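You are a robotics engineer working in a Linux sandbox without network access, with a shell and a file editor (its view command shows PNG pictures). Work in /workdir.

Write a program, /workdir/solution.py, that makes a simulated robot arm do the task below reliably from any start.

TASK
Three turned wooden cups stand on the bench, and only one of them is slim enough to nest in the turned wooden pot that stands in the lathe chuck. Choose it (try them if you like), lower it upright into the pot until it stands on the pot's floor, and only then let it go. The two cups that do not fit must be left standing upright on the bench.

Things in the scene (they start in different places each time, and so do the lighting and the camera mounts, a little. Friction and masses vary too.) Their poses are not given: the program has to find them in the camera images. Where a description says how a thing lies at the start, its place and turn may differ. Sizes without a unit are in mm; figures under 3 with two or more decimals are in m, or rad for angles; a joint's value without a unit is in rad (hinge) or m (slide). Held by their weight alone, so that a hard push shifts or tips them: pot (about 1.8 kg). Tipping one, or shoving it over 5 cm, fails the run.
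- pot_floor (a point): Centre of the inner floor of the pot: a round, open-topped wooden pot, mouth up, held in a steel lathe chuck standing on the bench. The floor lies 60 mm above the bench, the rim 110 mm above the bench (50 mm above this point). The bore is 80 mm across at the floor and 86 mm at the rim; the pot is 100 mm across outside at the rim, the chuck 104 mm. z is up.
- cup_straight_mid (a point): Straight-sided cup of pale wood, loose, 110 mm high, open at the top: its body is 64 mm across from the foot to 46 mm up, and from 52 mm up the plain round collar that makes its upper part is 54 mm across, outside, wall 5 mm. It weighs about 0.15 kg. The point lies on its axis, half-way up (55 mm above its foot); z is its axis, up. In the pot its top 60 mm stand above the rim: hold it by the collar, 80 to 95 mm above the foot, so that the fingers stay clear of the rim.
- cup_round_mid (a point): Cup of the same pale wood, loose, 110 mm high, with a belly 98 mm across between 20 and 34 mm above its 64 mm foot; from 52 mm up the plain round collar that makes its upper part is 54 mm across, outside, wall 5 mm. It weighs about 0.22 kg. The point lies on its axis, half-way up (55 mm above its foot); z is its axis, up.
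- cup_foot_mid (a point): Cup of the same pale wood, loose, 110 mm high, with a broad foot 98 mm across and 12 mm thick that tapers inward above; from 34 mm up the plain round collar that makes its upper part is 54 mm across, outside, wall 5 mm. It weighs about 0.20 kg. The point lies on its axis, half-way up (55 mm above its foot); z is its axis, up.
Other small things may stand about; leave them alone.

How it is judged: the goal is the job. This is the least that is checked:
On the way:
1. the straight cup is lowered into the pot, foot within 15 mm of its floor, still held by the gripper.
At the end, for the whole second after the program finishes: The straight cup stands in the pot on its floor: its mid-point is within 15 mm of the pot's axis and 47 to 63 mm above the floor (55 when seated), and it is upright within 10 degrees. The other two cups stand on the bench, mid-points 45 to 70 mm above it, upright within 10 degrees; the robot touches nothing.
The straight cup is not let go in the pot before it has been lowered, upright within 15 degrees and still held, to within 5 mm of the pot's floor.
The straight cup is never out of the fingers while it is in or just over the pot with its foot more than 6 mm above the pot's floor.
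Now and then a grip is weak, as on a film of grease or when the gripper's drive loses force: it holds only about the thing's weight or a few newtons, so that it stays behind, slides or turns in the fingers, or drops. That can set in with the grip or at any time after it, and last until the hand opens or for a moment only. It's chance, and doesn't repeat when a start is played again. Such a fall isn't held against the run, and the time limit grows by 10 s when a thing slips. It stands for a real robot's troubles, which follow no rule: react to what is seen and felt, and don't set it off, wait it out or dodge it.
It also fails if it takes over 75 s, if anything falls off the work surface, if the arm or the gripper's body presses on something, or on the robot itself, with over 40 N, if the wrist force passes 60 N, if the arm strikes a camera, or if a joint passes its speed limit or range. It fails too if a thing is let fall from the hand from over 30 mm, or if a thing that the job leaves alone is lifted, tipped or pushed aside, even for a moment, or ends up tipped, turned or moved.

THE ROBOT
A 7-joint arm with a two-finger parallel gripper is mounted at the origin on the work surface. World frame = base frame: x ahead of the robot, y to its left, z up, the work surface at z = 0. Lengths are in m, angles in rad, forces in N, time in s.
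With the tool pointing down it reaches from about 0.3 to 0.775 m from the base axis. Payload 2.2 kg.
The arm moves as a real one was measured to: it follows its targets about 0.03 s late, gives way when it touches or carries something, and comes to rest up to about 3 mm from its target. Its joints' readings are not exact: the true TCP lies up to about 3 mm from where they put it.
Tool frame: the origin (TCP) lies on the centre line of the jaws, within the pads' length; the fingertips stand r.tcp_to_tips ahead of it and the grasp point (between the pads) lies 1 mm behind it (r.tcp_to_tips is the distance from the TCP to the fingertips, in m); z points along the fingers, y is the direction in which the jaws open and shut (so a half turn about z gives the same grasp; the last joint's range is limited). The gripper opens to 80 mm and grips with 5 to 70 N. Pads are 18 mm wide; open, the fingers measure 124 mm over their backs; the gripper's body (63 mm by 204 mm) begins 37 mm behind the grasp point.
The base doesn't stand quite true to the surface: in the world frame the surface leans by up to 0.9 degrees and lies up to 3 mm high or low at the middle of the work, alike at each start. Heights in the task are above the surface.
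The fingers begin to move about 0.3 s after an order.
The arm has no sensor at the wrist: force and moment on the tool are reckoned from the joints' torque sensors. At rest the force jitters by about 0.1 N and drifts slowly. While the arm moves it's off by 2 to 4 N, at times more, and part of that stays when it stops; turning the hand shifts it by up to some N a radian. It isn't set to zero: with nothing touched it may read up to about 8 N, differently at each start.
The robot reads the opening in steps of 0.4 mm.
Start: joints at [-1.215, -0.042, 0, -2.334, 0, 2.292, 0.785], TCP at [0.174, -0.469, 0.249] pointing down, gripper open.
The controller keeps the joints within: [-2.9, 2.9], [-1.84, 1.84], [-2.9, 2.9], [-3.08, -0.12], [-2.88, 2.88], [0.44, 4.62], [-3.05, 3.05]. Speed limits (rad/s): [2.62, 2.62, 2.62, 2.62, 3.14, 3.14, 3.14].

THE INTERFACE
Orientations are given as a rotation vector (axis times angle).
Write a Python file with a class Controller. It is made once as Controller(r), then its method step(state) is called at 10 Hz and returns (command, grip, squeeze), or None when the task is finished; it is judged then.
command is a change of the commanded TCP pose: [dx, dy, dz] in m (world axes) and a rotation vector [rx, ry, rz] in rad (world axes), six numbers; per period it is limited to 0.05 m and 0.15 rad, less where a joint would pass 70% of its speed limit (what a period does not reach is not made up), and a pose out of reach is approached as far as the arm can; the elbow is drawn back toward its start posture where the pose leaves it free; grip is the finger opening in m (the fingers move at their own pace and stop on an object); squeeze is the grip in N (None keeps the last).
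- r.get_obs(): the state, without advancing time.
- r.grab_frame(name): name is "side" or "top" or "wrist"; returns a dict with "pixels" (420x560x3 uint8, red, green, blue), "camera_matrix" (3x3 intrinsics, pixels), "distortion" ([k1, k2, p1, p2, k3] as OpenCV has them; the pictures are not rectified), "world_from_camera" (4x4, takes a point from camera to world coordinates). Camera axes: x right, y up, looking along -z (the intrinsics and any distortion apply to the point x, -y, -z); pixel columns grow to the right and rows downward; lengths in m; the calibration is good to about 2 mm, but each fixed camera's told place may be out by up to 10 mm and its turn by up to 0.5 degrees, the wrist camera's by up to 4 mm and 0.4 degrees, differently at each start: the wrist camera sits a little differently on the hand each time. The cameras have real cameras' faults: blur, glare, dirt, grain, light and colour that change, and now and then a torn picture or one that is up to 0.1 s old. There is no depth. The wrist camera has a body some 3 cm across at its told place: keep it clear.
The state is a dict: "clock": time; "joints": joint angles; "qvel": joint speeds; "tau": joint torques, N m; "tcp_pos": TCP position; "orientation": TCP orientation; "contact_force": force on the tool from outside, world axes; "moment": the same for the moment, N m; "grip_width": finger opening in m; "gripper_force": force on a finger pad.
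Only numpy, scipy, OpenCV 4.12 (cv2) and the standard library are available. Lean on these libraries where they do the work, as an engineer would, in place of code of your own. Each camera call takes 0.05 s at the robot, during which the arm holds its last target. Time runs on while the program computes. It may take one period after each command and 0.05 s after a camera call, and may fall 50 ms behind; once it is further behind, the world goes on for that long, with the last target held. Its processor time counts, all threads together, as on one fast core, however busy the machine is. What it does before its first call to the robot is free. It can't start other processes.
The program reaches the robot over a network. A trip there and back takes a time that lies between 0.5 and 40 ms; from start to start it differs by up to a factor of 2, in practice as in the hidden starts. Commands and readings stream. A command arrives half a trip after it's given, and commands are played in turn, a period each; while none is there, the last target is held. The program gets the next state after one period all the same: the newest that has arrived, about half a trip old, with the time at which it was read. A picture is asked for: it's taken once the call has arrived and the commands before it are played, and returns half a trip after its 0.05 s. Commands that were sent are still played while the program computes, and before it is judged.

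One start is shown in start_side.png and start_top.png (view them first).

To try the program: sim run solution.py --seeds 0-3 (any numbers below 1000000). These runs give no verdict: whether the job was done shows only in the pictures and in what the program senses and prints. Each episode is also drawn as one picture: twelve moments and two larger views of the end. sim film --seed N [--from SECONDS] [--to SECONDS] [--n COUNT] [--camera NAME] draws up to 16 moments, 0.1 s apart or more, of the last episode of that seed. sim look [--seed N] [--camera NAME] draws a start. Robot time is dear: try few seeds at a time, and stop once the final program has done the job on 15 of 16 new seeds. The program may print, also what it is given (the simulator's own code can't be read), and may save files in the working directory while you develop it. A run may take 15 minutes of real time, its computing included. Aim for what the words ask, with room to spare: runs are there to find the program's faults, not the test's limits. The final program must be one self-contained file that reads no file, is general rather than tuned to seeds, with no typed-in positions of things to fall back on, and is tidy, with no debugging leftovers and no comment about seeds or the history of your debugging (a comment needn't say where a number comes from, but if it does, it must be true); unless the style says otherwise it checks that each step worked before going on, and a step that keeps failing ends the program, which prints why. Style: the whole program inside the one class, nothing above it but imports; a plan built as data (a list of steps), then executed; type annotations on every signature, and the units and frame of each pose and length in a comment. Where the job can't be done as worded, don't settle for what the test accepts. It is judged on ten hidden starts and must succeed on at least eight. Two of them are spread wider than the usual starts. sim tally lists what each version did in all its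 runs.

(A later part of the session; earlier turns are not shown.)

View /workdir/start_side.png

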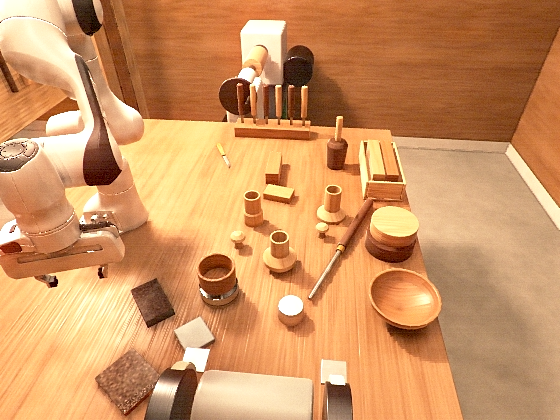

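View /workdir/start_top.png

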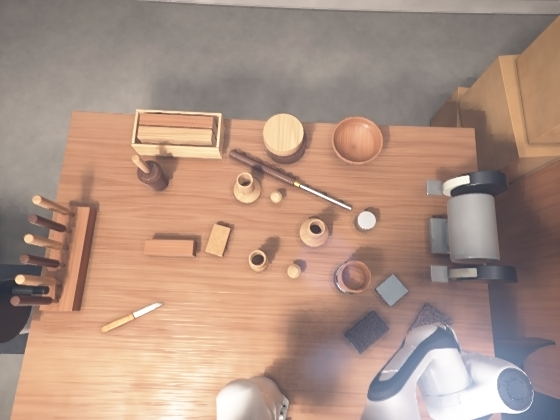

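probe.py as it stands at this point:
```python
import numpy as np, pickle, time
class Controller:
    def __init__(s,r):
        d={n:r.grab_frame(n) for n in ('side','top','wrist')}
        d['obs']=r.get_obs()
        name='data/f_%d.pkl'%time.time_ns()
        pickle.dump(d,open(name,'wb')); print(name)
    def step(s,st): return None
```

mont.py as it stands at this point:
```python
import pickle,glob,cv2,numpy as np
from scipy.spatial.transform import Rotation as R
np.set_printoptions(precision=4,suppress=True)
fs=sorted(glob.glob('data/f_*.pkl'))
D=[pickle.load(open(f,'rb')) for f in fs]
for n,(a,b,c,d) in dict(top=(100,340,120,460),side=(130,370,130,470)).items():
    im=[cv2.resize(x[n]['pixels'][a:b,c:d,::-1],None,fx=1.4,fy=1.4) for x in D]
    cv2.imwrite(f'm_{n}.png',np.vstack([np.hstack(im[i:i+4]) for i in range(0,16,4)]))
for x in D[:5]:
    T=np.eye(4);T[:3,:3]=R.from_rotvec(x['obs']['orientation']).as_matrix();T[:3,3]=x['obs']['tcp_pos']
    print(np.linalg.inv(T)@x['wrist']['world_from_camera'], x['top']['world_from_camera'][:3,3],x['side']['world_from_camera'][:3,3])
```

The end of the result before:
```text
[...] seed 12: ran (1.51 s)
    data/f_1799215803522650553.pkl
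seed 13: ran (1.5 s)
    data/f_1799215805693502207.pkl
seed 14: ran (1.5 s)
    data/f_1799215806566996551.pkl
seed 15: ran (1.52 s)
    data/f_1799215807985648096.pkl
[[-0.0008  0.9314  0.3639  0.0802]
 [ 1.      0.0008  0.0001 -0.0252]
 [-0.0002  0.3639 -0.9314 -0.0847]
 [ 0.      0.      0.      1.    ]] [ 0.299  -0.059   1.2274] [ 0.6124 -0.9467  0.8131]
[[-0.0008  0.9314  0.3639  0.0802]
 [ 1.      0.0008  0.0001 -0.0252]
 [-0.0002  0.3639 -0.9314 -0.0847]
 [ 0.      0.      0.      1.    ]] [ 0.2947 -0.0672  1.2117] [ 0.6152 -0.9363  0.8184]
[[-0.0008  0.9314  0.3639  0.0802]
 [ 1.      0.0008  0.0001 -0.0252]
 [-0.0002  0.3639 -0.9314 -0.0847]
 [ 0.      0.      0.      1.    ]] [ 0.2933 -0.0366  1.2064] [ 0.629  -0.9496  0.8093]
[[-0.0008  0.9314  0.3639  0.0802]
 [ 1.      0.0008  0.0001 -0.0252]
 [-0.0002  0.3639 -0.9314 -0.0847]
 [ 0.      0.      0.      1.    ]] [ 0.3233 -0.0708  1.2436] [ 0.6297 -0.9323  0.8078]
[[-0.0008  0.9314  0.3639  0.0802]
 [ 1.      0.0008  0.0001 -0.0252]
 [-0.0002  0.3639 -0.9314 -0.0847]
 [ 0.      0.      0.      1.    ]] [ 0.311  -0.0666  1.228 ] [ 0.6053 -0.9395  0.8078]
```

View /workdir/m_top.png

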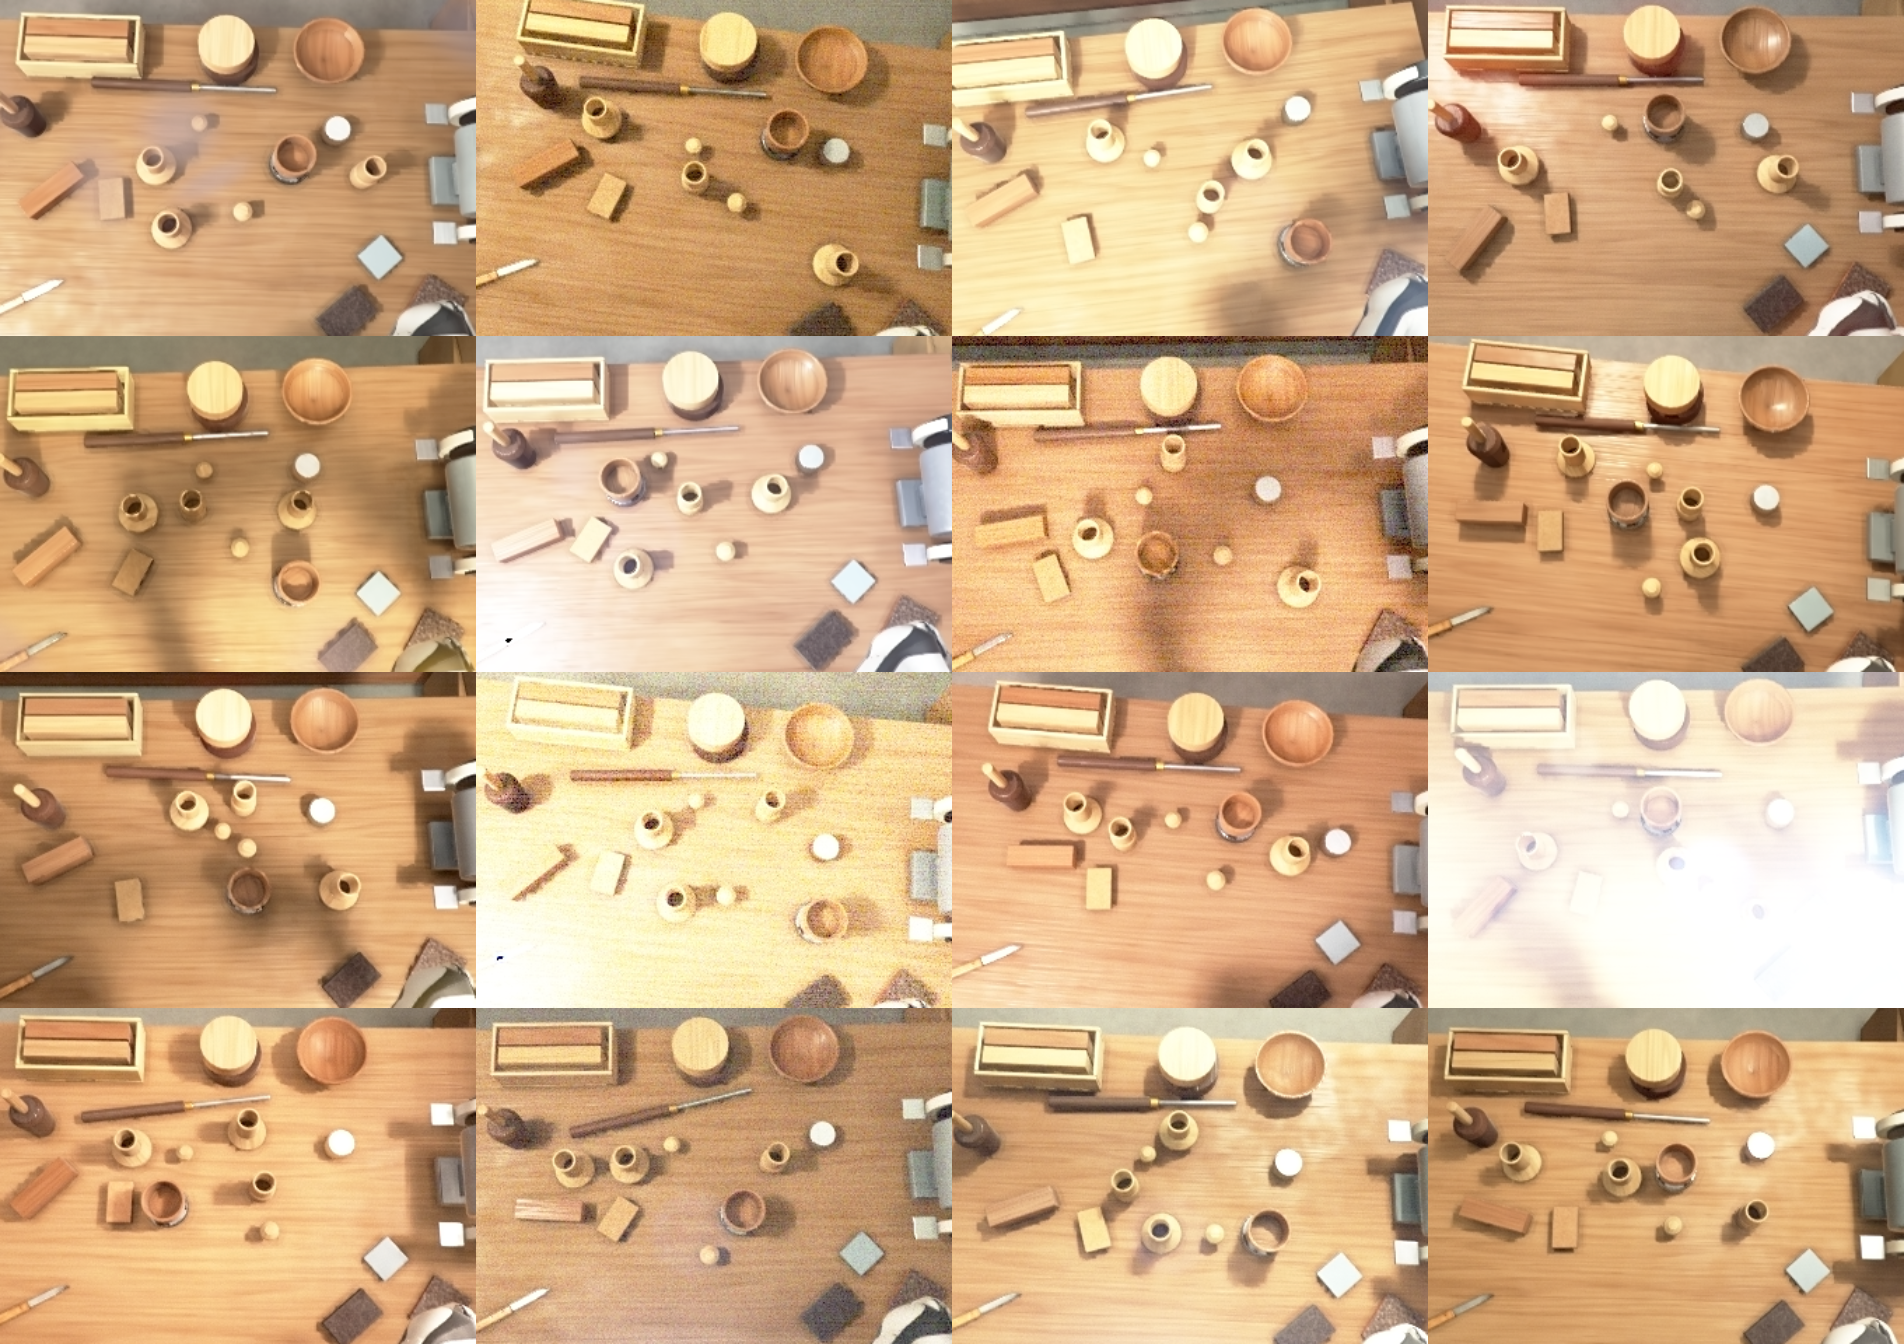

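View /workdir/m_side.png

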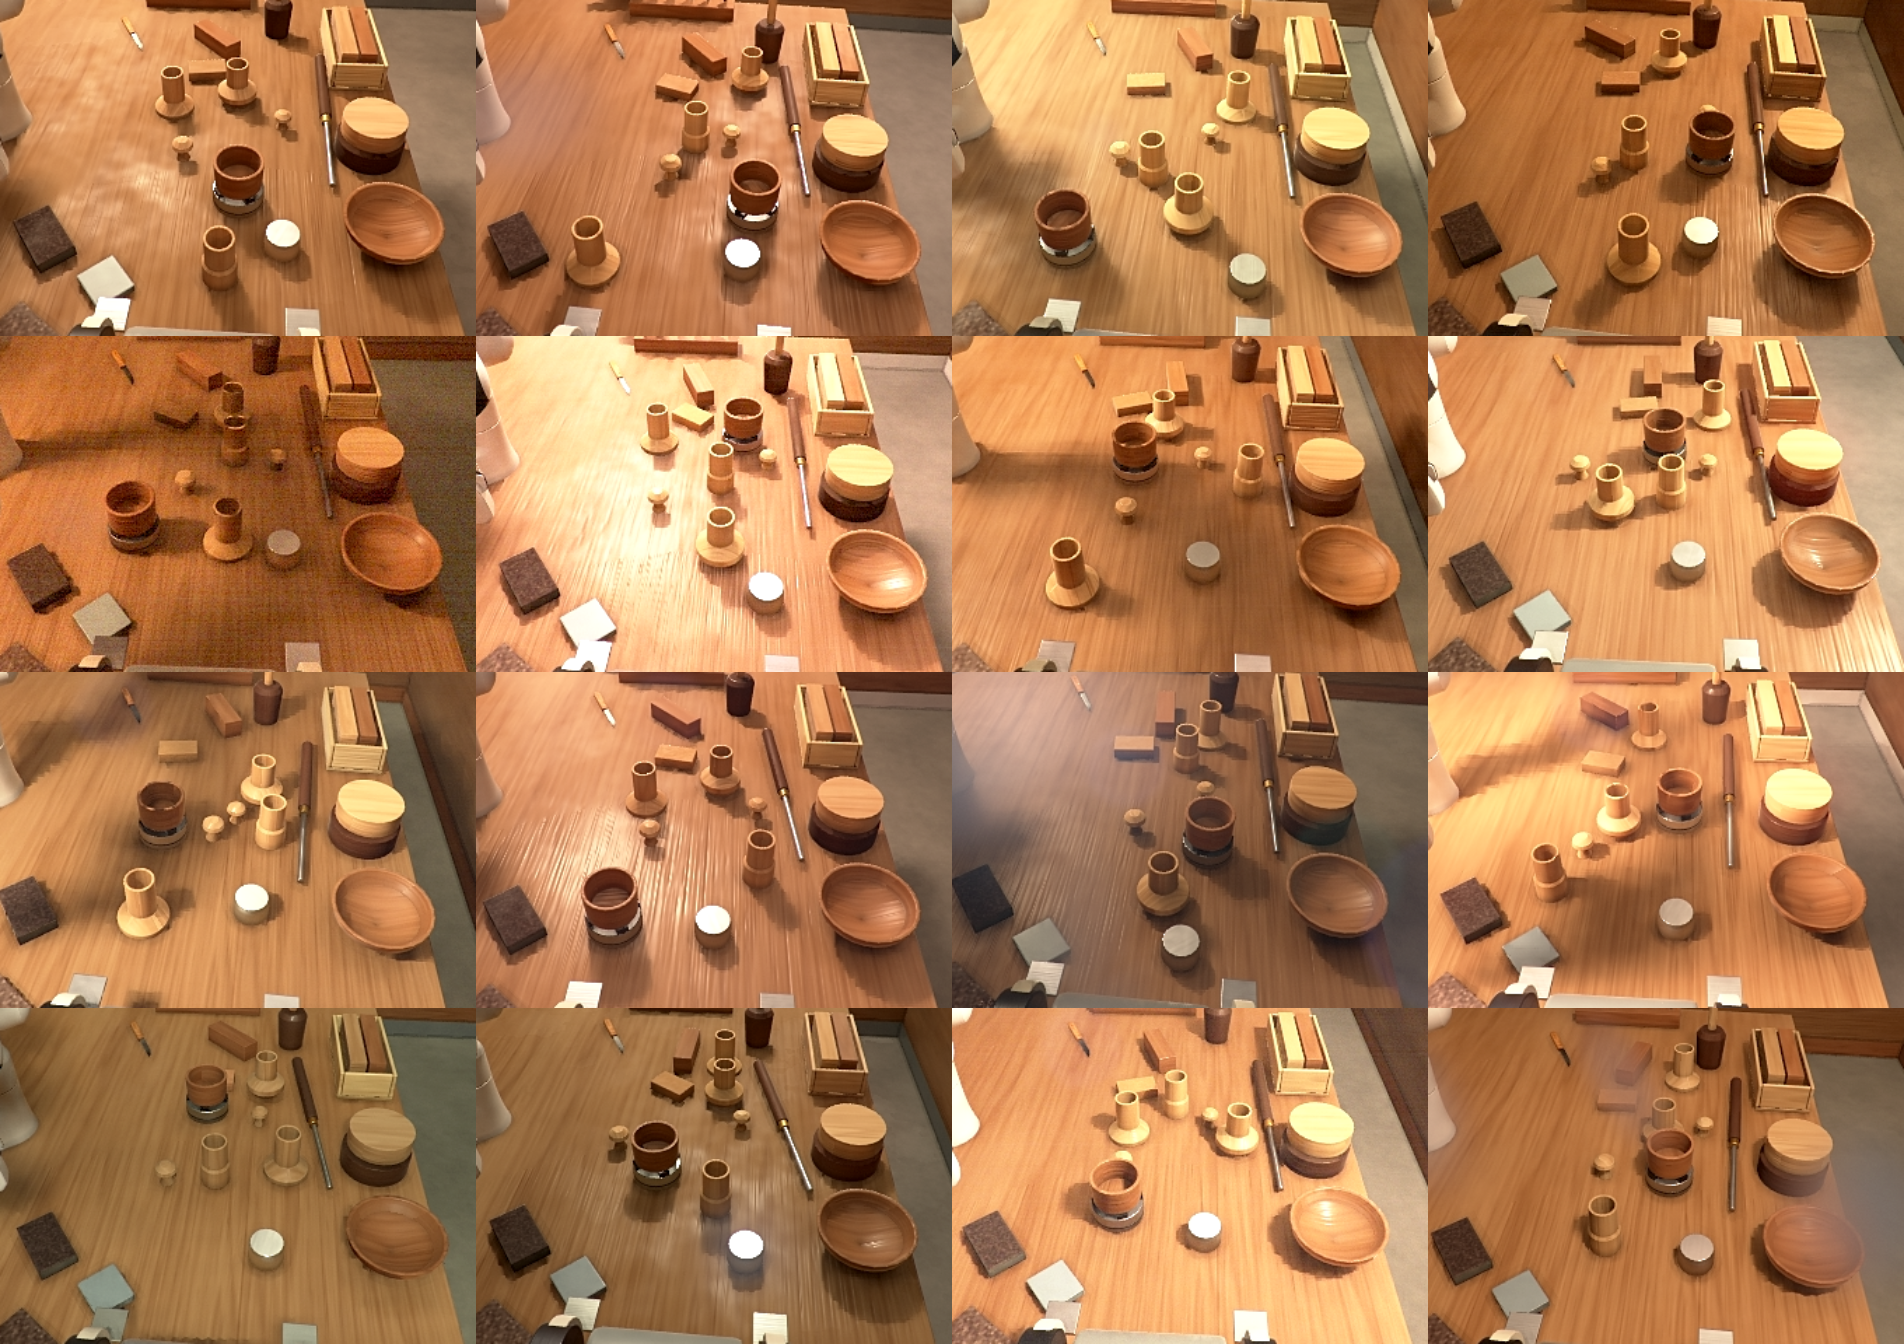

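```bash
cd /workdir; cat > probe.py <<'E'
import numpy as np, pickle, time
from scipy.spatial.transform import Rotation as R
np.set_printoptions(precision=4,suppress=True)
class Controller:
    def __init__(s,r):
        s.r=r; s.g=s.run()
    def step(s,st):
        s.st=st
        return next(s.g,None)
    def move(s,p,rot,T):
        d=np.r_[p-s.st['tcp_pos'],(rot*R.from_rotvec(s.st['orientation']).inv()).as_rotvec()]
        u=np.linspace(0,1,int(T*10)+1); u=u*u*(3-2*u)
        for k in np.diff(u): yield d*k,0.08,None
        for k in range(5):
            yield np.zeros(6),0.08,None
            print(round(s.st['clock'],2),s.st['tcp_pos']-p,(rot*R.from_rotvec(s.st['orientation']).inv()).as_rotvec(),np.abs(s.st['qvel']).max().round(3),s.st['contact_force'])
        print(s.st['joints'])
    def run(s):
        d={n:s.r.grab_frame(n) for n in ('side','top')}
        rot=R.from_euler('y',-0.26)*R.from_euler('x',np.pi)
        for i,y in enumerate((-0.13,0.13)):
            yield from s.move(np.array([0.52,y,0.39]),rot,[2.5,1.5][i])
            d['w%d'%i]=s.r.grab_frame('wrist')
        name='data/s_%d.pkl'%time.time_ns()
        pickle.dump(d,open(name,'wb')); print(name)
E
sim run probe.py --seeds 11,4,9,20 || sim run probe.py --seeds 9-12
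cat > mont.py <<'E'
import pickle,glob,cv2,numpy as np
D=[pickle.load(open(f,'rb')) for f in sorted(glob.glob('data/s_*.pkl'))]
cv2.imwrite('m.png',np.vstack([np.hstack([x[n]['pixels'][...,::-1] for x in D]) for n in ('w0','w1')]))
E
python3 mont.py
```

View /workdir/m.png

```text
seed 11: ran (6.62 s)
  peaks (forces smoothed over 0.04 s; joint_speed as a share of its limit): {'wrist_N': 1.14, 'joint_speed': 0.18}
  printed:
    2.75 [ 0.     -0.0002 -0.0001] [-0.0005  0.0035  0.0016] 0.107 [-1.2764  1.2392 -0.9846]
    2.85 [-0.0003 -0.001  -0.    ] [-0.0007  0.0034  0.0014] 0.095 [-0.9912  1.0896 -0.6086]
    2.95 [-0.0003 -0.0008  0.    ] [-0.0008  0.0034 -0.0001] 0.1 [-0.5997  1.3494 -0.12  ]
    3.05 [-0.0002 -0.0005  0.    ] [-0.0009  0.0031 -0.0001] 0.094 [-0.688   1.4666 -0.2273]
    3.15 [-0.0003 -0.0007  0.    ] [-0.001   0.0029 -0.    ] 0.089 [-0.5052  1.2798 -0.4695]
    [-0.4791 -0.2146  0.203  -2.2148  0.1478  2.253   0.4313]
    4.83 [-0.0003  0.0008 -0.0003] [-0.0006 -0.0002 -0.0002] 0.141 [ 0.2199  1.8628 -0.8836]
    4.93 [ 0.0001 -0.0008 -0.0002] [-0.001  -0.0003  0.0005] 0.14 [ 0.518   1.5604 -0.6745]
    5.03 [ 0.0001 -0.0008 -0.0002] [-0.0012 -0.0005 -0.0001] 0.137 [ 0.5986  1.9024 -0.8881]
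    5.13 [-0.0001 -0.0001 -0.0002] [-0.0011 -0.0003 -0.0003] 0.127 [-0.0021  1.7586 -0.8773]
    5.23 [-0.     -0.0003 -0.0001] [-0.001  -0.0002 -0.0001] 0.116 [ 0.2942  1.5695 -0.838 ]
    [-0.0831 -0.2214  0.3252 -2.215   0.0119  2.2576  1.0227]
    data/s_1799215878096581100.pkl
seed 4: ran (6.6 s)
  peaks (forces smoothed over 0.04 s; joint_speed as a share of its limit): {'wrist_N': 1.14, 'joint_speed': 0.18}
  printed:
    2.73 [ 0.     -0.0002 -0.0001] [-0.0005  0.0035  0.0016] 0.109 [-0.1583 -0.8639 -0.2877]
    2.83 [-0.0003 -0.0009 -0.    ] [-0.0007  0.0034  0.0014] 0.096 [ 0.5284 -1.0473 -0.0353]
    2.93 [-0.0003 -0.0008  0.    ] [-0.0008  0.0034 -0.0001] 0.1 [ 0.2863 -0.7479 -0.0649]
    3.03 [-0.0002 -0.0005  0.    ] [-0.0009  0.0031 -0.0001] 0.094 [ 0.1741 -0.9334 -0.0942]
    3.13 [-0.0003 -0.0007  0.    ] [-0.001   0.0029 -0.    ] 0.087 [ 0.0945 -0.8193  0.0195]
    [-0.4791 -0.2146  0.203  -2.2148  0.1478  2.253   0.4313]
    4.82 [-0.0003  0.0008 -0.0003] [-0.0006 -0.0002 -0.0002] 0.143 [ 1.3267 -1.592  -0.161 ]
    4.92 [ 0.0001 -0.0008 -0.0002] [-0.001  -0.0003  0.0005] 0.14 [ 1.9347 -1.269  -0.1661]
    5.02 [ 0.0001 -0.0008 -0.0002] [-0.0012 -0.0005 -0.0001] 0.136 [ 1.5093 -0.9887 -0.3066]
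    5.12 [-0.0001 -0.0001 -0.0002] [-0.0011 -0.0003 -0.0003] 0.127 [ 1.3089 -0.79   -0.6454]
    5.22 [-0.     -0.0003 -0.0001] [-0.001  -0.0002 -0.0001] 0.117 [ 1.4721 -0.8408 -0.5898]
    [-0.0831 -0.2214  0.3252 -2.215   0.0119  2.2576  1.0227]
    data/s_1799215878078784998.pkl
seed 9: ran (6.57 s)
  peaks (forces smoothed over 0.04 s; joint_speed as a share of its limit): {'wrist_N': 1.14, 'joint_speed': 0.18}
  printed:
    2.73 [-0.     -0.0003 -0.0001] [-0.0006  0.0034  0.0016] 0.104 [-2.8551  2.636  -0.9347]
    2.83 [-0.0003 -0.001  -0.    ] [-0.0007  0.0034  0.0013] 0.098 [-2.9683  2.384  -1.2876]
    2.93 [-0.0003 -0.0007  0.    ] [-0.0008  0.0034 -0.0001] 0.099 [-2.5853  3.1087 -1.0152]
    3.03 [-0.0002 -0.0005  0.    ] [-0.0009  0.0031 -0.0001] 0.093 [-2.4853  2.9565 -0.856 ]
    3.13 [-0.0003 -0.0007  0.    ] [-0.001   0.0029 -0.    ] 0.087 [-2.2642  2.9593 -1.0685]
    [-0.4784 -0.2145  0.2023 -2.2148  0.1476  2.253   0.4314]
    4.8 [-0.0002  0.0007 -0.0003] [-0.0006 -0.0002 -0.0001] 0.145 [-2.1069  1.1885 -0.3159]
    4.9 [ 0.0002 -0.0009 -0.0002] [-0.001  -0.0003  0.0005] 0.137 [-1.5144  1.3933  0.021 ]
    5.0 [ 0.0001 -0.0007 -0.0002] [-0.0012 -0.0005 -0.0001] 0.137 [-1.6022  1.5876 -0.1296]
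    5.1 [-0.0001 -0.     -0.0002] [-0.001  -0.0003 -0.0002] 0.126 [-1.7808  2.0666 -0.008 ]
    5.2 [-0.     -0.0003 -0.0001] [-0.001  -0.0002 -0.0001] 0.115 [-2.2576  1.8328  0.2034]
    [-0.0821 -0.2213  0.3242 -2.215   0.0116  2.2576  1.0228]
    data/s_1799215878553632730.pkl
seed 20: ran (6.6 s)
  peaks (forces smoothed over 0.04 s; joint_speed as a share of its limit): {'wrist_N': 1.14, 'joint_speed': 0.18}
  printed:
    2.73 [ 0.     -0.0002 -0.0001] [-0.0005  0.0035  0.0016] 0.106 [-3.9379 -4.3448 -2.4039]
    2.83 [-0.0003 -0.001  -0.    ] [-0.0007  0.0034  0.0014] 0.099 [-3.6261 -4.098  -2.0715]
    2.93 [-0.0003 -0.0008  0.    ] [-0.0008  0.0034 -0.0001] 0.102 [-3.1352 -4.0275 -2.0741]
    3.03 [-0.0002 -0.0005  0.    ] [-0.0009  0.0031 -0.0001] 0.094 [-3.0155 -4.0906 -1.8319]
    3.13 [-0.0003 -0.0007  0.    ] [-0.001   0.0029 -0.    ] 0.089 [-3.4004 -4.1769 -1.5811]
    [-0.4791 -0.2146  0.203  -2.2148  0.1478  2.253   0.4313]
    4.82 [-0.0003  0.0008 -0.0003] [-0.0006 -0.0002 -0.0002] 0.14 [-1.9956 -4.7051 -1.0762]
    4.92 [ 0.0001 -0.0008 -0.0002] [-0.001  -0.0003  0.0005] 0.141 [-2.2453 -4.9033 -0.9448]
    5.02 [ 0.0001 -0.0008 -0.0002] [-0.0012 -0.0005 -0.0001] 0.138 [-2.409  -4.8197 -1.2342]
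    5.12 [-0.0001 -0.0001 -0.0002] [-0.0011 -0.0003 -0.0003] 0.128 [-2.2505 -4.6678 -1.0756]
    5.22 [-0.     -0.0003 -0.0001] [-0.0011 -0.0002 -0.0001] 0.116 [-2.5124 -5.0634 -0.7565]
    [-0.0831 -0.2214  0.3252 -2.215   0.0119  2.2576  1.0227]
    data/s_1799215880887415135.pkl
seed 4 drawn, picture: /workdir/pics/film_21_4.png
seed 9 drawn, picture: /workdir/pics/film_21_9.png
seed 11 drawn, picture: /workdir/pics/film_21_11.png
seed 20 drawn, picture: /workdir/pics/film_21_20.png
4 run
```

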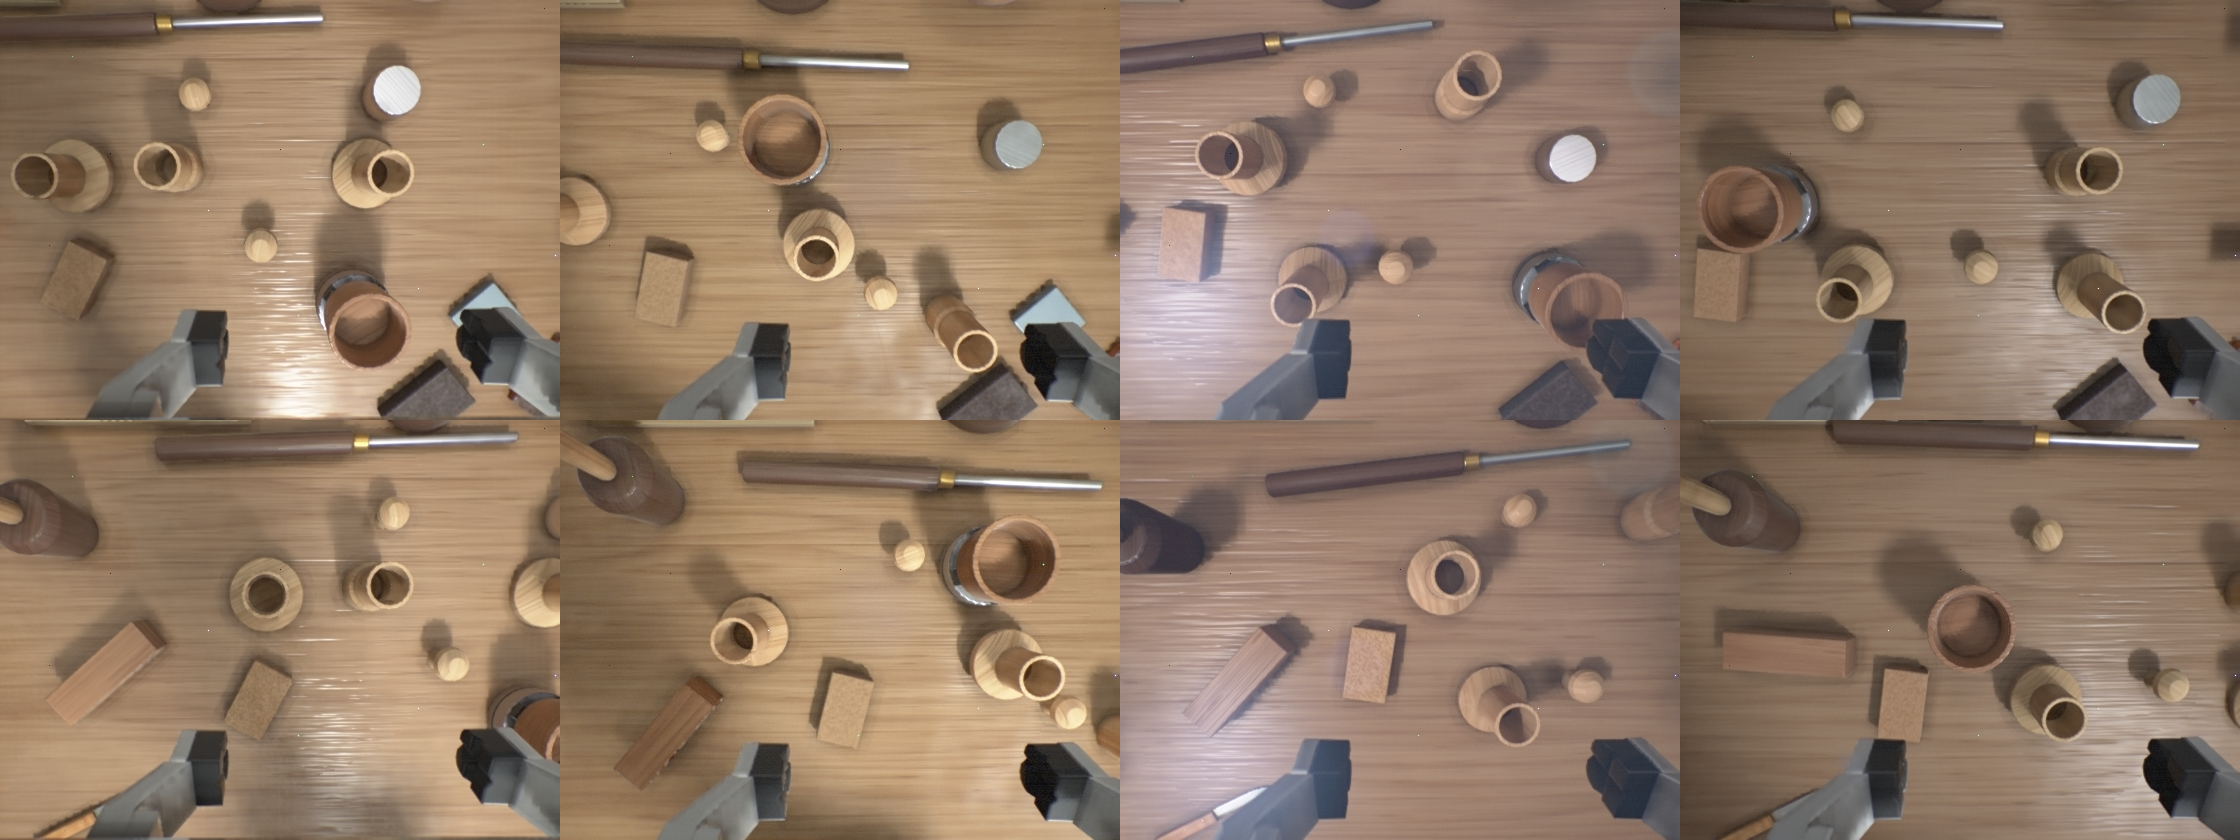

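```bash
cd /workdir; cat > solution.py <<'E'
"""Nest the slim wooden cup in the pot that stands in the lathe chuck."""
import itertools
from typing import Any, Generator, NamedTuple

import cv2
import numpy as np
from scipy import ndimage, optimize
from scipy.spatial.transform import Rotation


class Controller:
    """Finds the turned things by their outlines, then runs PLAN step by step.

    Lengths are in m, angles in rad, forces in N, times in s. Poses are in the
    world (base) frame unless a comment names another. A turned thing's pose is
    the centre of its foot and the unit vector of its axis.
    """

    class Failure(Exception):
        """A step's own check has shown that it did not work."""

    class View(NamedTuple):
        edges: np.ndarray   # per pixel: edge strength * (cos, sin) of twice the gradient's angle
        matrix: np.ndarray  # 3x4, from a point (m) to the undistorted picture (px)
        eye: np.ndarray     # the camera's place, m, in the frame that matrix takes points from
        slack: float        # how far its calibration may put a thing out, m

    class Fit(NamedTuple):
        score: float        # agreement of outline and picture, 0 (none) to about 0.7
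        foot: np.ndarray    # m, in the view's frame
        axis: np.ndarray    # unit vector from foot to mouth, in the view's frame

    # Outer profiles, (radius, height above the foot) in m, and the mouths' inner radii, m.
    PROFILES = {
        "straight": ((0.032, 0.0), (0.032, 0.046), (0.027, 0.052), (0.027, 0.110)),
        "round": ((0.032, 0.0), (0.049, 0.020), (0.049, 0.034), (0.027, 0.052), (0.027, 0.110)),
        "footed": ((0.049, 0.0), (0.049, 0.012), (0.027, 0.034), (0.027, 0.110)),
        "pot": ((0.052, 0.0), (0.052, 0.025), (0.046, 0.050), (0.050, 0.110)),
    }
    MOUTHS = {"straight": 0.022, "round": 0.022, "footed": 0.022, "pot": 0.043}
    CUPS = ("straight", "round", "footed")
    HEIGHT = 0.110          # m, from the foot to the rim, for the cups and the pot alike
    COLLAR_START = 0.053    # m above the foot; the cups differ only below this
    UP = np.array([0.0, 0.0, 1.0])
    SEARCH_AREA = ((0.24, 0.80), (-0.45, 0.45))  # m, world x and y: the bench within reach

    # ---------------------------------------------------------------- vision

    def make_view(self, frame: dict[str, Any], pose: np.ndarray, slack: float) -> View:
        """Edge picture of a frame whose camera stands at pose (4x4, m)."""
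        picture = cv2.undistort(frame["pixels"], frame["camera_matrix"], frame["distortion"])
        picture = cv2.GaussianBlur(cv2.medianBlur(picture, 3).astype(np.float32), (0, 0), 0.7)
        gx, gy = (cv2.Sobel(picture, cv2.CV_32F, *order, scale=0.125) for order in ((1, 0), (0, 1)))
        xx, yy, xy = (np.einsum("ijk,ijk->ij", a, b) for a, b in ((gx, gx), (gy, gy), (gx, gy)))
        size = np.sqrt(xx + yy) + 1e-3
        floor = 1.0 + cv2.blur(size, (31, 31))
        edges = np.dstack((xx - yy, 2 * xy)) / (size * (size + floor))[..., None]
        matrix = frame["camera_matrix"] @ np.diag([1.0, -1.0, -1.0]) @ np.linalg.inv(pose)[:3]
        return self.View(edges, matrix, pose[:3, 3], slack)

    def outline(self, kind: str, foot: np.ndarray, axis: np.ndarray, eye: np.ndarray,
                span: tuple[float, float] = (0.0, 1.0)) -> tuple[np.ndarray, np.ndarray]:
        """Points (m) and tangents of the edges seen from eye, within a span of heights (m)."""
        radii, heights = np.transpose(self.PROFILES[kind])
        rise = (eye - foot) @ axis
        toward = eye - foot - rise * axis
        away = np.linalg.norm(toward)
        basis = np.array([toward / away, np.cross(axis, toward / away), axis])
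        points, tangents = [], []
        for radius, height in (*self.PROFILES[kind], (self.MOUTHS[kind], self.HEIGHT)):
            turn = np.linspace(0, 2 * np.pi, 48, endpoint=False)
            points.append(np.c_[radius * np.cos(turn), radius * np.sin(turn), np.full(48, height)])
            tangents.append(np.c_[-np.sin(turn), np.cos(turn), np.zeros(48)])
        for (r0, h0), (r1, h1) in itertools.pairwise(self.PROFILES[kind]):
            grazing = (r0 + (r1 - r0) / (h1 - h0) * (rise - h0)) / away
            if abs(grazing) < 1:
                for side in (-1, 1):
                    out = np.array([grazing, side * np.sqrt(1 - grazing ** 2), 0.0])
                    ends = r0 * out + h0 * self.UP, r1 * out + h1 * self.UP
                    line = np.linspace(*ends, int((h1 - h0) / 0.004) + 2)[1:-1]
                    points.append(line)
                    tangents.append(np.tile((ends[1] - ends[0]) / (h1 - h0), (len(line), 1)))
        points, tangents = np.vstack(points), np.vstack(tangents)
        sight = np.array([away, 0.0, rise]) - points
        sight /= np.linalg.norm(sight, axis=1, keepdims=True)
        rays = points + np.arange(0.003, 0.13, 0.004)[:, None, None] * sight
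        solid = np.interp(rays[..., 2], heights, radii, left=0.0, right=0.0) - 0.0003
        keep = ~(np.hypot(rays[..., 0], rays[..., 1]) < solid).any(axis=0)
        keep &= (span[0] <= points[:, 2]) & (points[:, 2] <= span[1])
        return foot + points[keep] @ basis, tangents[keep] @ basis

    @staticmethod
    def project(view: View, points: np.ndarray) -> np.ndarray:
        """Pixel columns and rows of points (m, in the view's frame)."""
        seen = points @ view.matrix[:, :3].T + view.matrix[:, 3]
        return seen[..., :2] / np.maximum(seen[..., 2:], 1e-3)

    def agreement(self, view: View, outline: tuple[np.ndarray, np.ndarray],
                  shifts: np.ndarray) -> np.ndarray:
        """How well the picture's edges run along the outline, for each shift (m) of it."""
        points, tangents = outline
        along = self.project(view, points + 1e-4 * tangents) - self.project(view, points)
        angle = 2 * np.arctan2(along[:, 0], -along[:, 1])
        pixels = self.project(view, points + shifts[:, None]).astype(np.float32)
        edges = cv2.remap(view.edges, pixels, None, cv2.INTER_LINEAR)
        return (edges[..., 0] @ np.cos(angle) + edges[..., 1] @ np.sin(angle)) / len(points)

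    @staticmethod
    def grid(reach: float, pitch: float) -> np.ndarray:
        """Level shifts (m) out to reach, pitch apart."""
        line = np.arange(-reach, reach + pitch / 2, pitch)
        return np.array(list(itertools.product(line, line, [0.0])))

    def covers(self, view: View, point: np.ndarray) -> np.ndarray:
        """Whether a point (m) lies well inside the picture."""
        pixel = self.project(view, point)
        return ((pixel > 20) & (pixel < np.array(view.edges.shape[1::-1]) - 20)).all(axis=-1)

    def rim_candidates(self, views: list[View], kind: str, count: int) -> list[np.ndarray]:
        """Feet (m) under the most ring-like places at rim height, best first."""
        pitch = 0.002
        xs, ys = (np.arange(low, high, pitch) for low, high in self.SEARCH_AREA)
        plane = np.stack(np.meshgrid(xs, ys, [self.HEIGHT], indexing="ij"), axis=-1)[:, :, 0]
        dx, dy = np.mgrid[-27:28, -27:28] * pitch
        rings = sum(np.exp(-0.5 * ((np.hypot(dx, dy) - radius) / 0.0012) ** 2)
                    for radius in (self.MOUTHS[kind], self.PROFILES[kind][-1][0]))
        kernel = rings * np.exp(2j * np.arctan2(dy, dx)) / rings.sum()
        total, weight = 0.0, 1.0
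        for view in views:
            pixels = self.project(view, plane).astype(np.float32)
            edges = cv2.remap(view.edges, pixels, None, cv2.INTER_LINEAR)
            half = np.arctan2(edges[..., 1], edges[..., 0]) / 2
            normal = np.dstack((np.cos(half), np.sin(half)))
            nx, ny = (np.einsum("ijk,ijk->ij", normal, slope) for slope in np.gradient(pixels, axis=(0, 1)))
            field = np.hypot(edges[..., 0], edges[..., 1]) * np.exp(2j * np.arctan2(ny, nx))
            score = (cv2.filter2D(field.real.astype(np.float32), -1, kernel.real)
                     + cv2.filter2D(field.imag.astype(np.float32), -1, kernel.imag))
            inside = self.covers(view, plane)
            total += inside * ndimage.maximum_filter(score, 2 * round(view.slack / pitch) + 1)
            weight += inside
        total = ndimage.gaussian_filter(total / weight, 1.5)
        feet = []
        for _ in range(count):
            rim = plane[np.unravel_index(total.argmax(), total.shape)]
            total[np.linalg.norm(plane - rim, axis=-1) < 0.05] = -1.0
            feet.append(rim - self.HEIGHT * self.UP)
        return feet

    def judge(self, views: list[View], kind: str, foot: np.ndarray) -> float:
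        """Mean agreement of the views with this kind of thing standing near foot (m)."""
        scores = []
        for view in views:
            if self.covers(view, foot + self.HEIGHT * self.UP):
                shifts = self.grid(view.slack + 0.004, 0.002)
                parts = [self.agreement(view, self.outline(kind, foot, self.UP, view.eye, span), shifts)
                         for span in ((0.0, self.COLLAR_START), (self.COLLAR_START, 1.0))]
                scores.append(np.mean(parts, axis=0).max())
        return float(np.mean(scores)) if scores else 0.0
E
cat > t1.py <<'E'
import pickle,glob,cv2,numpy as np,time
from solution import Controller
np.set_printoptions(precision=3,suppress=True)
c=Controller.__new__(Controller)
for f in sorted(glob.glob('data/s_*.pkl'))+sorted(glob.glob('data/f_*.pkl')):
    d=pickle.load(open(f,'rb')); t=time.process_time()
    V=[c.make_view(d[n],d[n]['world_from_camera'],0.006 if n[0]=='w' else 0.014) for n in d if n not in('obs','wrist')]
    print(f)
    for p in c.rim_candidates(V,'straight',5): print('  ',p,np.array([c.judge(V,k,p) for k in c.CUPS]))
    for p in c.rim_candidates(V,'pot',2): print('  pot',p,round(c.judge(V,'pot',p),3))
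    print(time.process_time()-t)
E
python3 t1.py
```

```text
data/s_1799215878078784998.pkl
   [0.584 0.024 0.   ] [0.401 0.361 0.346]
   [ 0.576 -0.236  0.   ] [0.299 0.375 0.465]
   [0.574 0.164 0.   ] [0.346 0.492 0.389]
   [ 0.664 -0.242  0.   ] [0.284 0.245 0.219]
   [0.634 0.378 0.   ] [0.215 0.195 0.183]
  pot [ 0.388 -0.218  0.   ] 0.43
Traceback (most recent call last):
  File "/workdir/t1.py", line 10, in <module>
    for p in c.rim_candidates(V,'pot',2): print('  pot',p,round(c.judge(V,'pot',p),3))
                                                                ~~~~~~~^^^^^^^^^^^
  File "/workdir/solution.py", line 155, in judge
    parts = [self.agreement(view, self.outline(kind, foot, self.UP, view.eye, span), shifts)
             ~~~~~~~~~~~~~~^^^^^^^^^^^^^^^^^^^^^^^^^^^^^^^^^^^^^^^^^^^^^^^^^^^^^^^^^^^^^^^^^
  File "/workdir/solution.py", line 105, in agreement
    edges = cv2.remap(view.edges, pixels, None, cv2.INTER_LINEAR)
cv2.error: OpenCV(4.12.0) /io/opencv/modules/imgproc/src/imgwarp.cpp:1703: error: (-215:Assertion failed) !_map1.empty() in function 'remap'
```

```bash
cd /workdir; python3 - <<'E'
s=open('solution.py').read()
s=s.replace("""        points, tangents = outline
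""","""        points, tangents = outline
        if len(points) == 0:
            return np.zeros(len(shifts))
""")
i=s.index("    def judge(")
s=s[:i]+'''    def judge(self, views: list[View], kind: str, foot: np.ndarray) -> np.ndarray:
        """Agreement of the views with the upper and the lower part of a thing near foot (m)."""
        scores = []
        for view in views:
            if self.covers(view, foot + self.HEIGHT * self.UP):
                shifts = self.grid(view.slack + 0.004, 0.0015)
                upper, lower = (self.agreement(view, self.outline(kind, foot, self.UP, view.eye, span), shifts)
                                for span in ((self.COLLAR_START, 1.0), (0.0, self.COLLAR_START)))
                best = np.argmax(upper + 0.3 * lower)
                scores.append((upper[best], lower[best]))
        return np.mean(scores, axis=0) if scores else np.zeros(2)
'''
open('solution.py','w').write(s)
E
sed -i "s/np.array(\[c.judge(V,k,p) for k in c.CUPS\])/*[c.judge(V,k,p) for k in c.CUPS]/; s/round(c.judge(V,'pot',p),3)/c.judge(V,'pot',p)/" t1.py; python3 t1.py
```

```text
data/s_1799215878078784998.pkl
   [0.584 0.024 0.   ] [0.501 0.289] [0.498 0.224] [0.498 0.194]
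   [ 0.576 -0.236  0.   ] [0.437 0.149] [0.431 0.317] [0.433 0.489]
   [0.574 0.164 0.   ] [0.449 0.234] [0.445 0.514] [0.448 0.317]
   [ 0.664 -0.242  0.   ] [0.36  0.201] [0.371 0.084] [0.36  0.062]
   [0.634 0.378 0.   ] [0.309 0.1  ] [0.312 0.068] [0.31  0.058]
  pot [ 0.388 -0.218  0.   ] [0.503 0.354]
  pot [0.562 0.154 0.   ] [0.268 0.161]
1.200386195
data/s_1799215878096581100.pkl
   [ 0.48  -0.086  0.   ] [0.467 0.138] [0.465 0.47 ] [0.464 0.245]
   [ 0.366 -0.274  0.   ] [0.482 0.276] [0.482 0.153] [0.479 0.133]
   [0.522 0.272 0.   ] [0.42  0.123] [0.42  0.316] [0.415 0.509]
   [ 0.604 -0.314  0.   ] [0.331 0.151] [0.329 0.19 ] [0.326 0.147]
   [0.704 0.234 0.   ] [0.228 0.003] [ 0.229 -0.026] [0.226 0.007]
  pot [ 0.612 -0.048  0.   ] [0.491 0.372]
  pot [0.518 0.248 0.   ] [0.236 0.253]
1.1529138859999999
data/s_1799215878553632730.pkl
   [0.596 0.088 0.   ] [0.523 0.161] [0.522 0.44 ] [0.52  0.304]
   [0.424 0.012 0.   ] [0.531 0.141] [0.53  0.229] [0.53  0.416]
   [ 0.682 -0.196  0.   ] [0.499 0.354] [0.499 0.158] [0.497 0.129]
   [ 0.592 -0.306  0.   ] [0.367 0.204] [0.368 0.143] [0.366 0.149]
   [ 0.596 -0.402  0.   ] [0.281 0.114] [0.292 0.136] [0.289 0.104]
  pot [ 0.412 -0.332  0.   ] [0.451 0.417]
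  pot [ 0.44  -0.416  0.   ] [0.359 0.188]
1.2514030209999998
data/s_1799215880887415135.pkl
   [ 0.58  -0.268  0.   ] [0.538 0.359] [0.541 0.199] [0.534 0.204]
   [0.43  0.026 0.   ] [0.479 0.208] [0.472 0.52 ] [0.468 0.376]
   [ 0.414 -0.306  0.   ] [0.489 0.166] [0.489 0.278] [0.487 0.456]
   [ 0.656 -0.336  0.   ] [0.411 0.051] [0.411 0.038] [0.406 0.003]
   [0.644 0.342 0.   ] [0.318 0.034] [0.319 0.081] [0.32 0.02]
  pot [0.534 0.134 0.   ] [0.483 0.438]
  pot [ 0.658 -0.352  0.   ] [0.206 0.18 ]
1.340564294
data/f_1799215779748672003.pkl
   [ 0.558 -0.4    0.   ] [0.57  0.394] [0.574 0.186] [0.574 0.195]
   [0.416 0.084 0.   ] [0.474 0.178] [0.468 0.289] [0.474 0.385]
   [0.568 0.124 0.   ] [0.383 0.199] [0.373 0.428] [0.374 0.313]
   [ 0.654 -0.39   0.   ] [0.332 0.079] [0.332 0.029] [ 0.331 -0.017]
   [ 0.66 -0.32  0.  ] [0.345 0.298] [0.341 0.274] [0.344 0.294]
  pot [ 0.584 -0.216  0.   ] [0.531 0.413]
  pot [0.66  0.432 0.   ] [0.278 0.003]
0.8426056640000006
data/f_1799215782463522995.pkl
   [ 0.38  -0.364  0.   ] [0.537 0.039] [0.531 0.255] [0.529 0.456]
   [0.662 0.256 0.   ] [0.381 0.134] [0.377 0.301] [0.374 0.247]
   [ 0.534 -0.004  0.   ] [0.438 0.327] [0.451 0.147] [0.451 0.14 ]
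   [ 0.614 -0.336  0.   ] [0.387 0.107] [0.387 0.05 ] [0.386 0.04 ]
   [ 0.65  -0.394  0.   ] [0.303 0.182] [0.307 0.035] [0.302 0.029]
  pot [ 0.668 -0.208  0.   ] [0.504 0.322]
  pot [ 0.38  -0.338  0.   ] [0.302 0.125]
0.8610275999999999
data/f_1799215782528266007.pkl
   [ 0.572 -0.25   0.   ] [0.492 0.134] [0.493 0.432] [0.49  0.329]
   [ 0.488 -0.134  0.   ] [0.499 0.364] [0.5   0.075] [0.498 0.07 ]
   [0.666 0.108 0.   ] [0.447 0.075] [0.444 0.203] [0.438 0.351]
   [ 0.662 -0.352  0.   ] [0.338 0.086] [0.338 0.005] [0.333 0.051]
   [0.65  0.356 0.   ] [ 0.285 -0.009] [0.286 0.08 ] [0.283 0.018]
  pot [ 0.354 -0.334  0.   ] [0.501 0.443]
  pot [0.612 0.126 0.   ] [0.35  0.115]
0.9286860940000006
data/f_1799215782694057338.pkl
   [ 0.54  -0.366  0.   ] [0.55  0.047] [0.547 0.269] [0.543 0.453]
   [ 0.506 -0.098  0.   ] [0.498 0.366] [0.516 0.15 ] [0.517 0.099]
   [ 0.626 -0.29   0.   ] [0.352 0.169] [0.352 0.055] [0.337 0.077]
   [ 0.664 -0.354  0.   ] [ 0.302 -0.001] [0.3   0.116] [0.298 0.136]
   [0.55  0.282 0.   ] [0.317 0.22 ] [0.317 0.428] [0.315 0.299]
  pot [ 0.666 -0.084  0.   ] [0.532 0.336]
  pot [ 0.624 -0.278  0.   ] [0.279 0.006]
0.8612112070000002
data/f_1799215787716701984.pkl
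   [0.578 0.018 0.   ] [0.411 0.187] [0.406 0.248] [0.408 0.193]
   [ 0.568 -0.242  0.   ] [0.392 0.188] [0.381 0.284] [0.392 0.492]
   [ 0.656 -0.268  0.   ] [0.339 0.311] [0.335 0.254] [0.332 0.17 ]
   [ 0.384 -0.23   0.   ] [0.289 0.279] [0.296 0.28 ] [0.295 0.262]
   [0.632 0.386 0.   ] [0.328 0.109] [0.331 0.105] [0.33  0.046]
  pot [ 0.382 -0.222  0.   ] [0.514 0.346]
  pot [0.542 0.16  0.   ] [0.284 0.176]
0.9369742520000006
data/f_1799215789901431212.pkl
   [ 0.58  -0.236  0.   ] [0.505 0.195] [0.505 0.429] [0.499 0.378]
   [ 0.574 -0.03   0.   ] [0.462 0.418] [0.485 0.181] [0.481 0.139]
   [0.404 0.122 0.   ] [0.467 0.157] [0.463 0.254] [0.466 0.376]
   [ 0.44  -0.094  0.   ] [0.385 0.085] [0.387 0.041] [0.383 0.044]
   [0.418 0.028 0.   ] [0.321 0.167] [0.326 0.057] [0.318 0.03 ]
  pot [0.614 0.136 0.   ] [0.532 0.278]
  pot [ 0.566 -0.218  0.   ] [0.329 0.188]
0.8673892739999989
data/f_1799215790663346863.pkl
   [ 0.38  -0.338  0.   ] [0.518 0.083] [0.516 0.259] [0.517 0.479]
   [ 0.71  -0.044  0.   ] [0.438 0.274] [0.443 0.116] [0.443 0.121]
   [0.508 0.156 0.   ] [0.417 0.113] [0.416 0.376] [0.416 0.235]
   [ 0.598 -0.27   0.   ] [0.32  0.328] [0.332 0.229] [0.336 0.168]
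   [0.594 0.02  0.   ] [ 0.342 -0.034] [ 0.351 -0.029] [ 0.34  -0.034]
  pot [ 0.452 -0.004  0.   ] [0.455 0.269]
  pot [0.47 0.13 0.  ] [0.318 0.095]
0.9321279150000006
data/f_1799215791413467283.pkl
   [ 0.572 -0.114  0.   ] [0.451 0.224] [0.457 0.165] [0.451 0.15 ]
   [ 0.448 -0.148  0.   ] [0.459 0.202] [0.459 0.476] [0.459 0.337]
   [0.67 0.19 0.  ] [0.421 0.209] [0.424 0.214] [0.421 0.362]
   [ 0.596 -0.292  0.   ] [0.317 0.38 ] [0.342 0.221] [0.34  0.208]
   [ 0.36  -0.168  0.   ] [0.335 0.145] [0.335 0.046] [0.336 0.077]
  pot [0.55  0.038 0.   ] [0.487 0.338]
  pot [0.666 0.392 0.   ] [0.303 0.133]
0.8289035420000008
data/f_1799215795459472058.pkl
   [ 0.442 -0.332  0.   ] [ 0.499 -0.031] [0.491 0.214] [0.492 0.422]
   [0.644 0.044 0.   ] [0.519 0.1  ] [0.511 0.425] [0.512 0.291]
   [ 0.668 -0.098  0.   ] [0.457 0.403] [0.461 0.199] [0.458 0.149]
   [ 0.638 -0.364  0.   ] [0.318 0.075] [0.317 0.095] [0.313 0.077]
   [ 0.628 -0.276  0.   ] [0.314 0.295] [0.35  0.119] [0.316 0.264]
  pot [ 0.43  -0.102  0.   ] [0.498 0.34 ]
  pot [0.628 0.032 0.   ] [0.318 0.079]
0.9630409580000006
data/f_1799215797779830859.pkl
   [0.596 0.09  0.   ] [0.485 0.184] [0.487 0.326] [0.482 0.236]
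   [ 0.678 -0.198  0.   ] [0.44  0.279] [0.446 0.151] [0.446 0.124]
   [0.424 0.014 0.   ] [0.466 0.157] [0.46  0.194] [0.464 0.328]
   [ 0.586 -0.328  0.   ] [0.363 0.359] [0.363 0.17 ] [0.362 0.244]
   [ 0.596 -0.394  0.   ] [0.275 0.103] [0.283 0.075] [0.281 0.062]
  pot [ 0.41 -0.33  0.  ] [0.498 0.426]
  pot [ 0.432 -0.41   0.   ] [0.358 0.189]
0.8783043980000009
data/f_1799215798516003306.pkl
   [ 0.556 -0.294  0.   ] [0.489 0.161] [0.486 0.458] [0.489 0.347]
   [0.626 0.244 0.   ] [0.473 0.109] [0.473 0.136] [0.469 0.284]
   [0.568 0.126 0.   ] [0.361 0.207] [0.368 0.124] [0.358 0.127]
   [ 0.566 -0.386  0.   ] [0.345 0.075] [0.346 0.053] [0.341 0.007]
   [0.61 0.08 0.  ] [ 0.295 -0.002] [0.289 0.075] [0.294 0.011]
  pot [ 0.632 -0.158  0.   ] [0.499 0.387]
  pot [ 0.546 -0.296  0.   ] [0.324 0.227]
0.7791261429999992
data/f_1799215800784042170.pkl
   [0.518 0.278 0.   ] [0.357 0.14 ] [0.358 0.262] [0.351 0.475]
   [0.692 0.228 0.   ] [0.284 0.032] [ 0.285 -0.019] [0.281 0.022]
   [ 0.362 -0.274  0.   ] [0.384 0.21 ] [0.384 0.123] [0.386 0.093]
   [ 0.616 -0.388  0.   ] [0.296 0.039] [0.29  0.066] [0.289 0.091]
   [ 0.456 -0.274  0.   ] [ 0.286 -0.028] [0.285 0.002] [ 0.281 -0.048]
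  pot [ 0.608 -0.046  0.   ] [0.468 0.296]
  pot [ 0.486 -0.172  0.   ] [ 0.214 -0.024]
0.7238389750000014
data/f_1799215803522650553.pkl
   [ 0.672 -0.082  0.   ] [0.368 0.124] [0.363 0.26 ] [0.37 0.36]
   [ 0.516 -0.124  0.   ] [0.407 0.241] [0.409 0.156] [0.408 0.193]
   [0.662 0.4   0.   ] [0.384 0.157] [0.382 0.179] [0.384 0.12 ]
   [0.618 0.208 0.   ] [0.383 0.14 ] [0.385 0.38 ] [0.381 0.229]
   [ 0.626 -0.37   0.   ] [0.305 0.096] [0.304 0.064] [0.301 0.053]
  pot [0.474 0.112 0.   ] [0.508 0.393]
  pot [0.666 0.418 0.   ] [0.269 0.304]
0.740423964999998
data/f_1799215805693502207.pkl
   [ 0.592 -0.218  0.   ] [0.498 0.331] [0.498 0.139] [0.498 0.134]
   [0.584 0.294 0.   ] [0.385 0.18 ] [0.375 0.221] [0.386 0.243]
   [ 0.644 -0.396  0.   ] [0.296 0.17 ] [0.286 0.07 ] [0.284 0.084]
   [ 0.644 -0.328  0.   ] [0.353 0.307] [0.35 0.05] [0.355 0.151]
   [0.592 0.146 0.   ] [0.327 0.152] [0.324 0.333] [0.328 0.308]
  pot [ 0.458 -0.132  0.   ] [0.541 0.325]
  pot [ 0.46 -0.21  0.  ] [0.326 0.158]
0.847134913999998
data/f_1799215806566996551.pkl
   [0.546 0.098 0.   ] [0.469 0.209] [0.469 0.147] [0.467 0.171]
   [ 0.694 -0.026  0.   ] [0.404 0.197] [0.401 0.467] [0.401 0.244]
   [0.438 0.004 0.   ] [0.449 0.127] [0.449 0.309] [0.446 0.444]
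   [ 0.402 -0.094  0.   ] [ 0.36  -0.003] [0.358 0.021] [0.358 0.035]
   [ 0.628 -0.35   0.   ] [0.329 0.024] [ 0.336 -0.026] [ 0.33 -0.04]
  pot [ 0.446 -0.242  0.   ] [0.464 0.364]
  pot [ 0.37  -0.392  0.   ] [0.284 0.068]
0.7041643040000025
data/f_1799215807985648096.pkl
   [ 0.488 -0.288  0.   ] [0.425 0.244] [0.414 0.213] [0.411 0.202]
   [0.576 0.034 0.   ] [0.41  0.111] [0.407 0.312] [0.407 0.285]
   [ 0.67 -0.37  0.  ] [0.349 0.065] [0.351 0.043] [ 0.351 -0.011]
   [0.616 0.298 0.   ] [0.364 0.114] [0.361 0.221] [0.364 0.417]
   [ 0.63  -0.298  0.   ] [0.289 0.143] [0.288 0.116] [0.277 0.062]
  pot [ 0.6   -0.102  0.   ] [0.476 0.37 ]
  pot [ 0.626 -0.296  0.   ] [0.226 0.126]
0.7127559450000014
```

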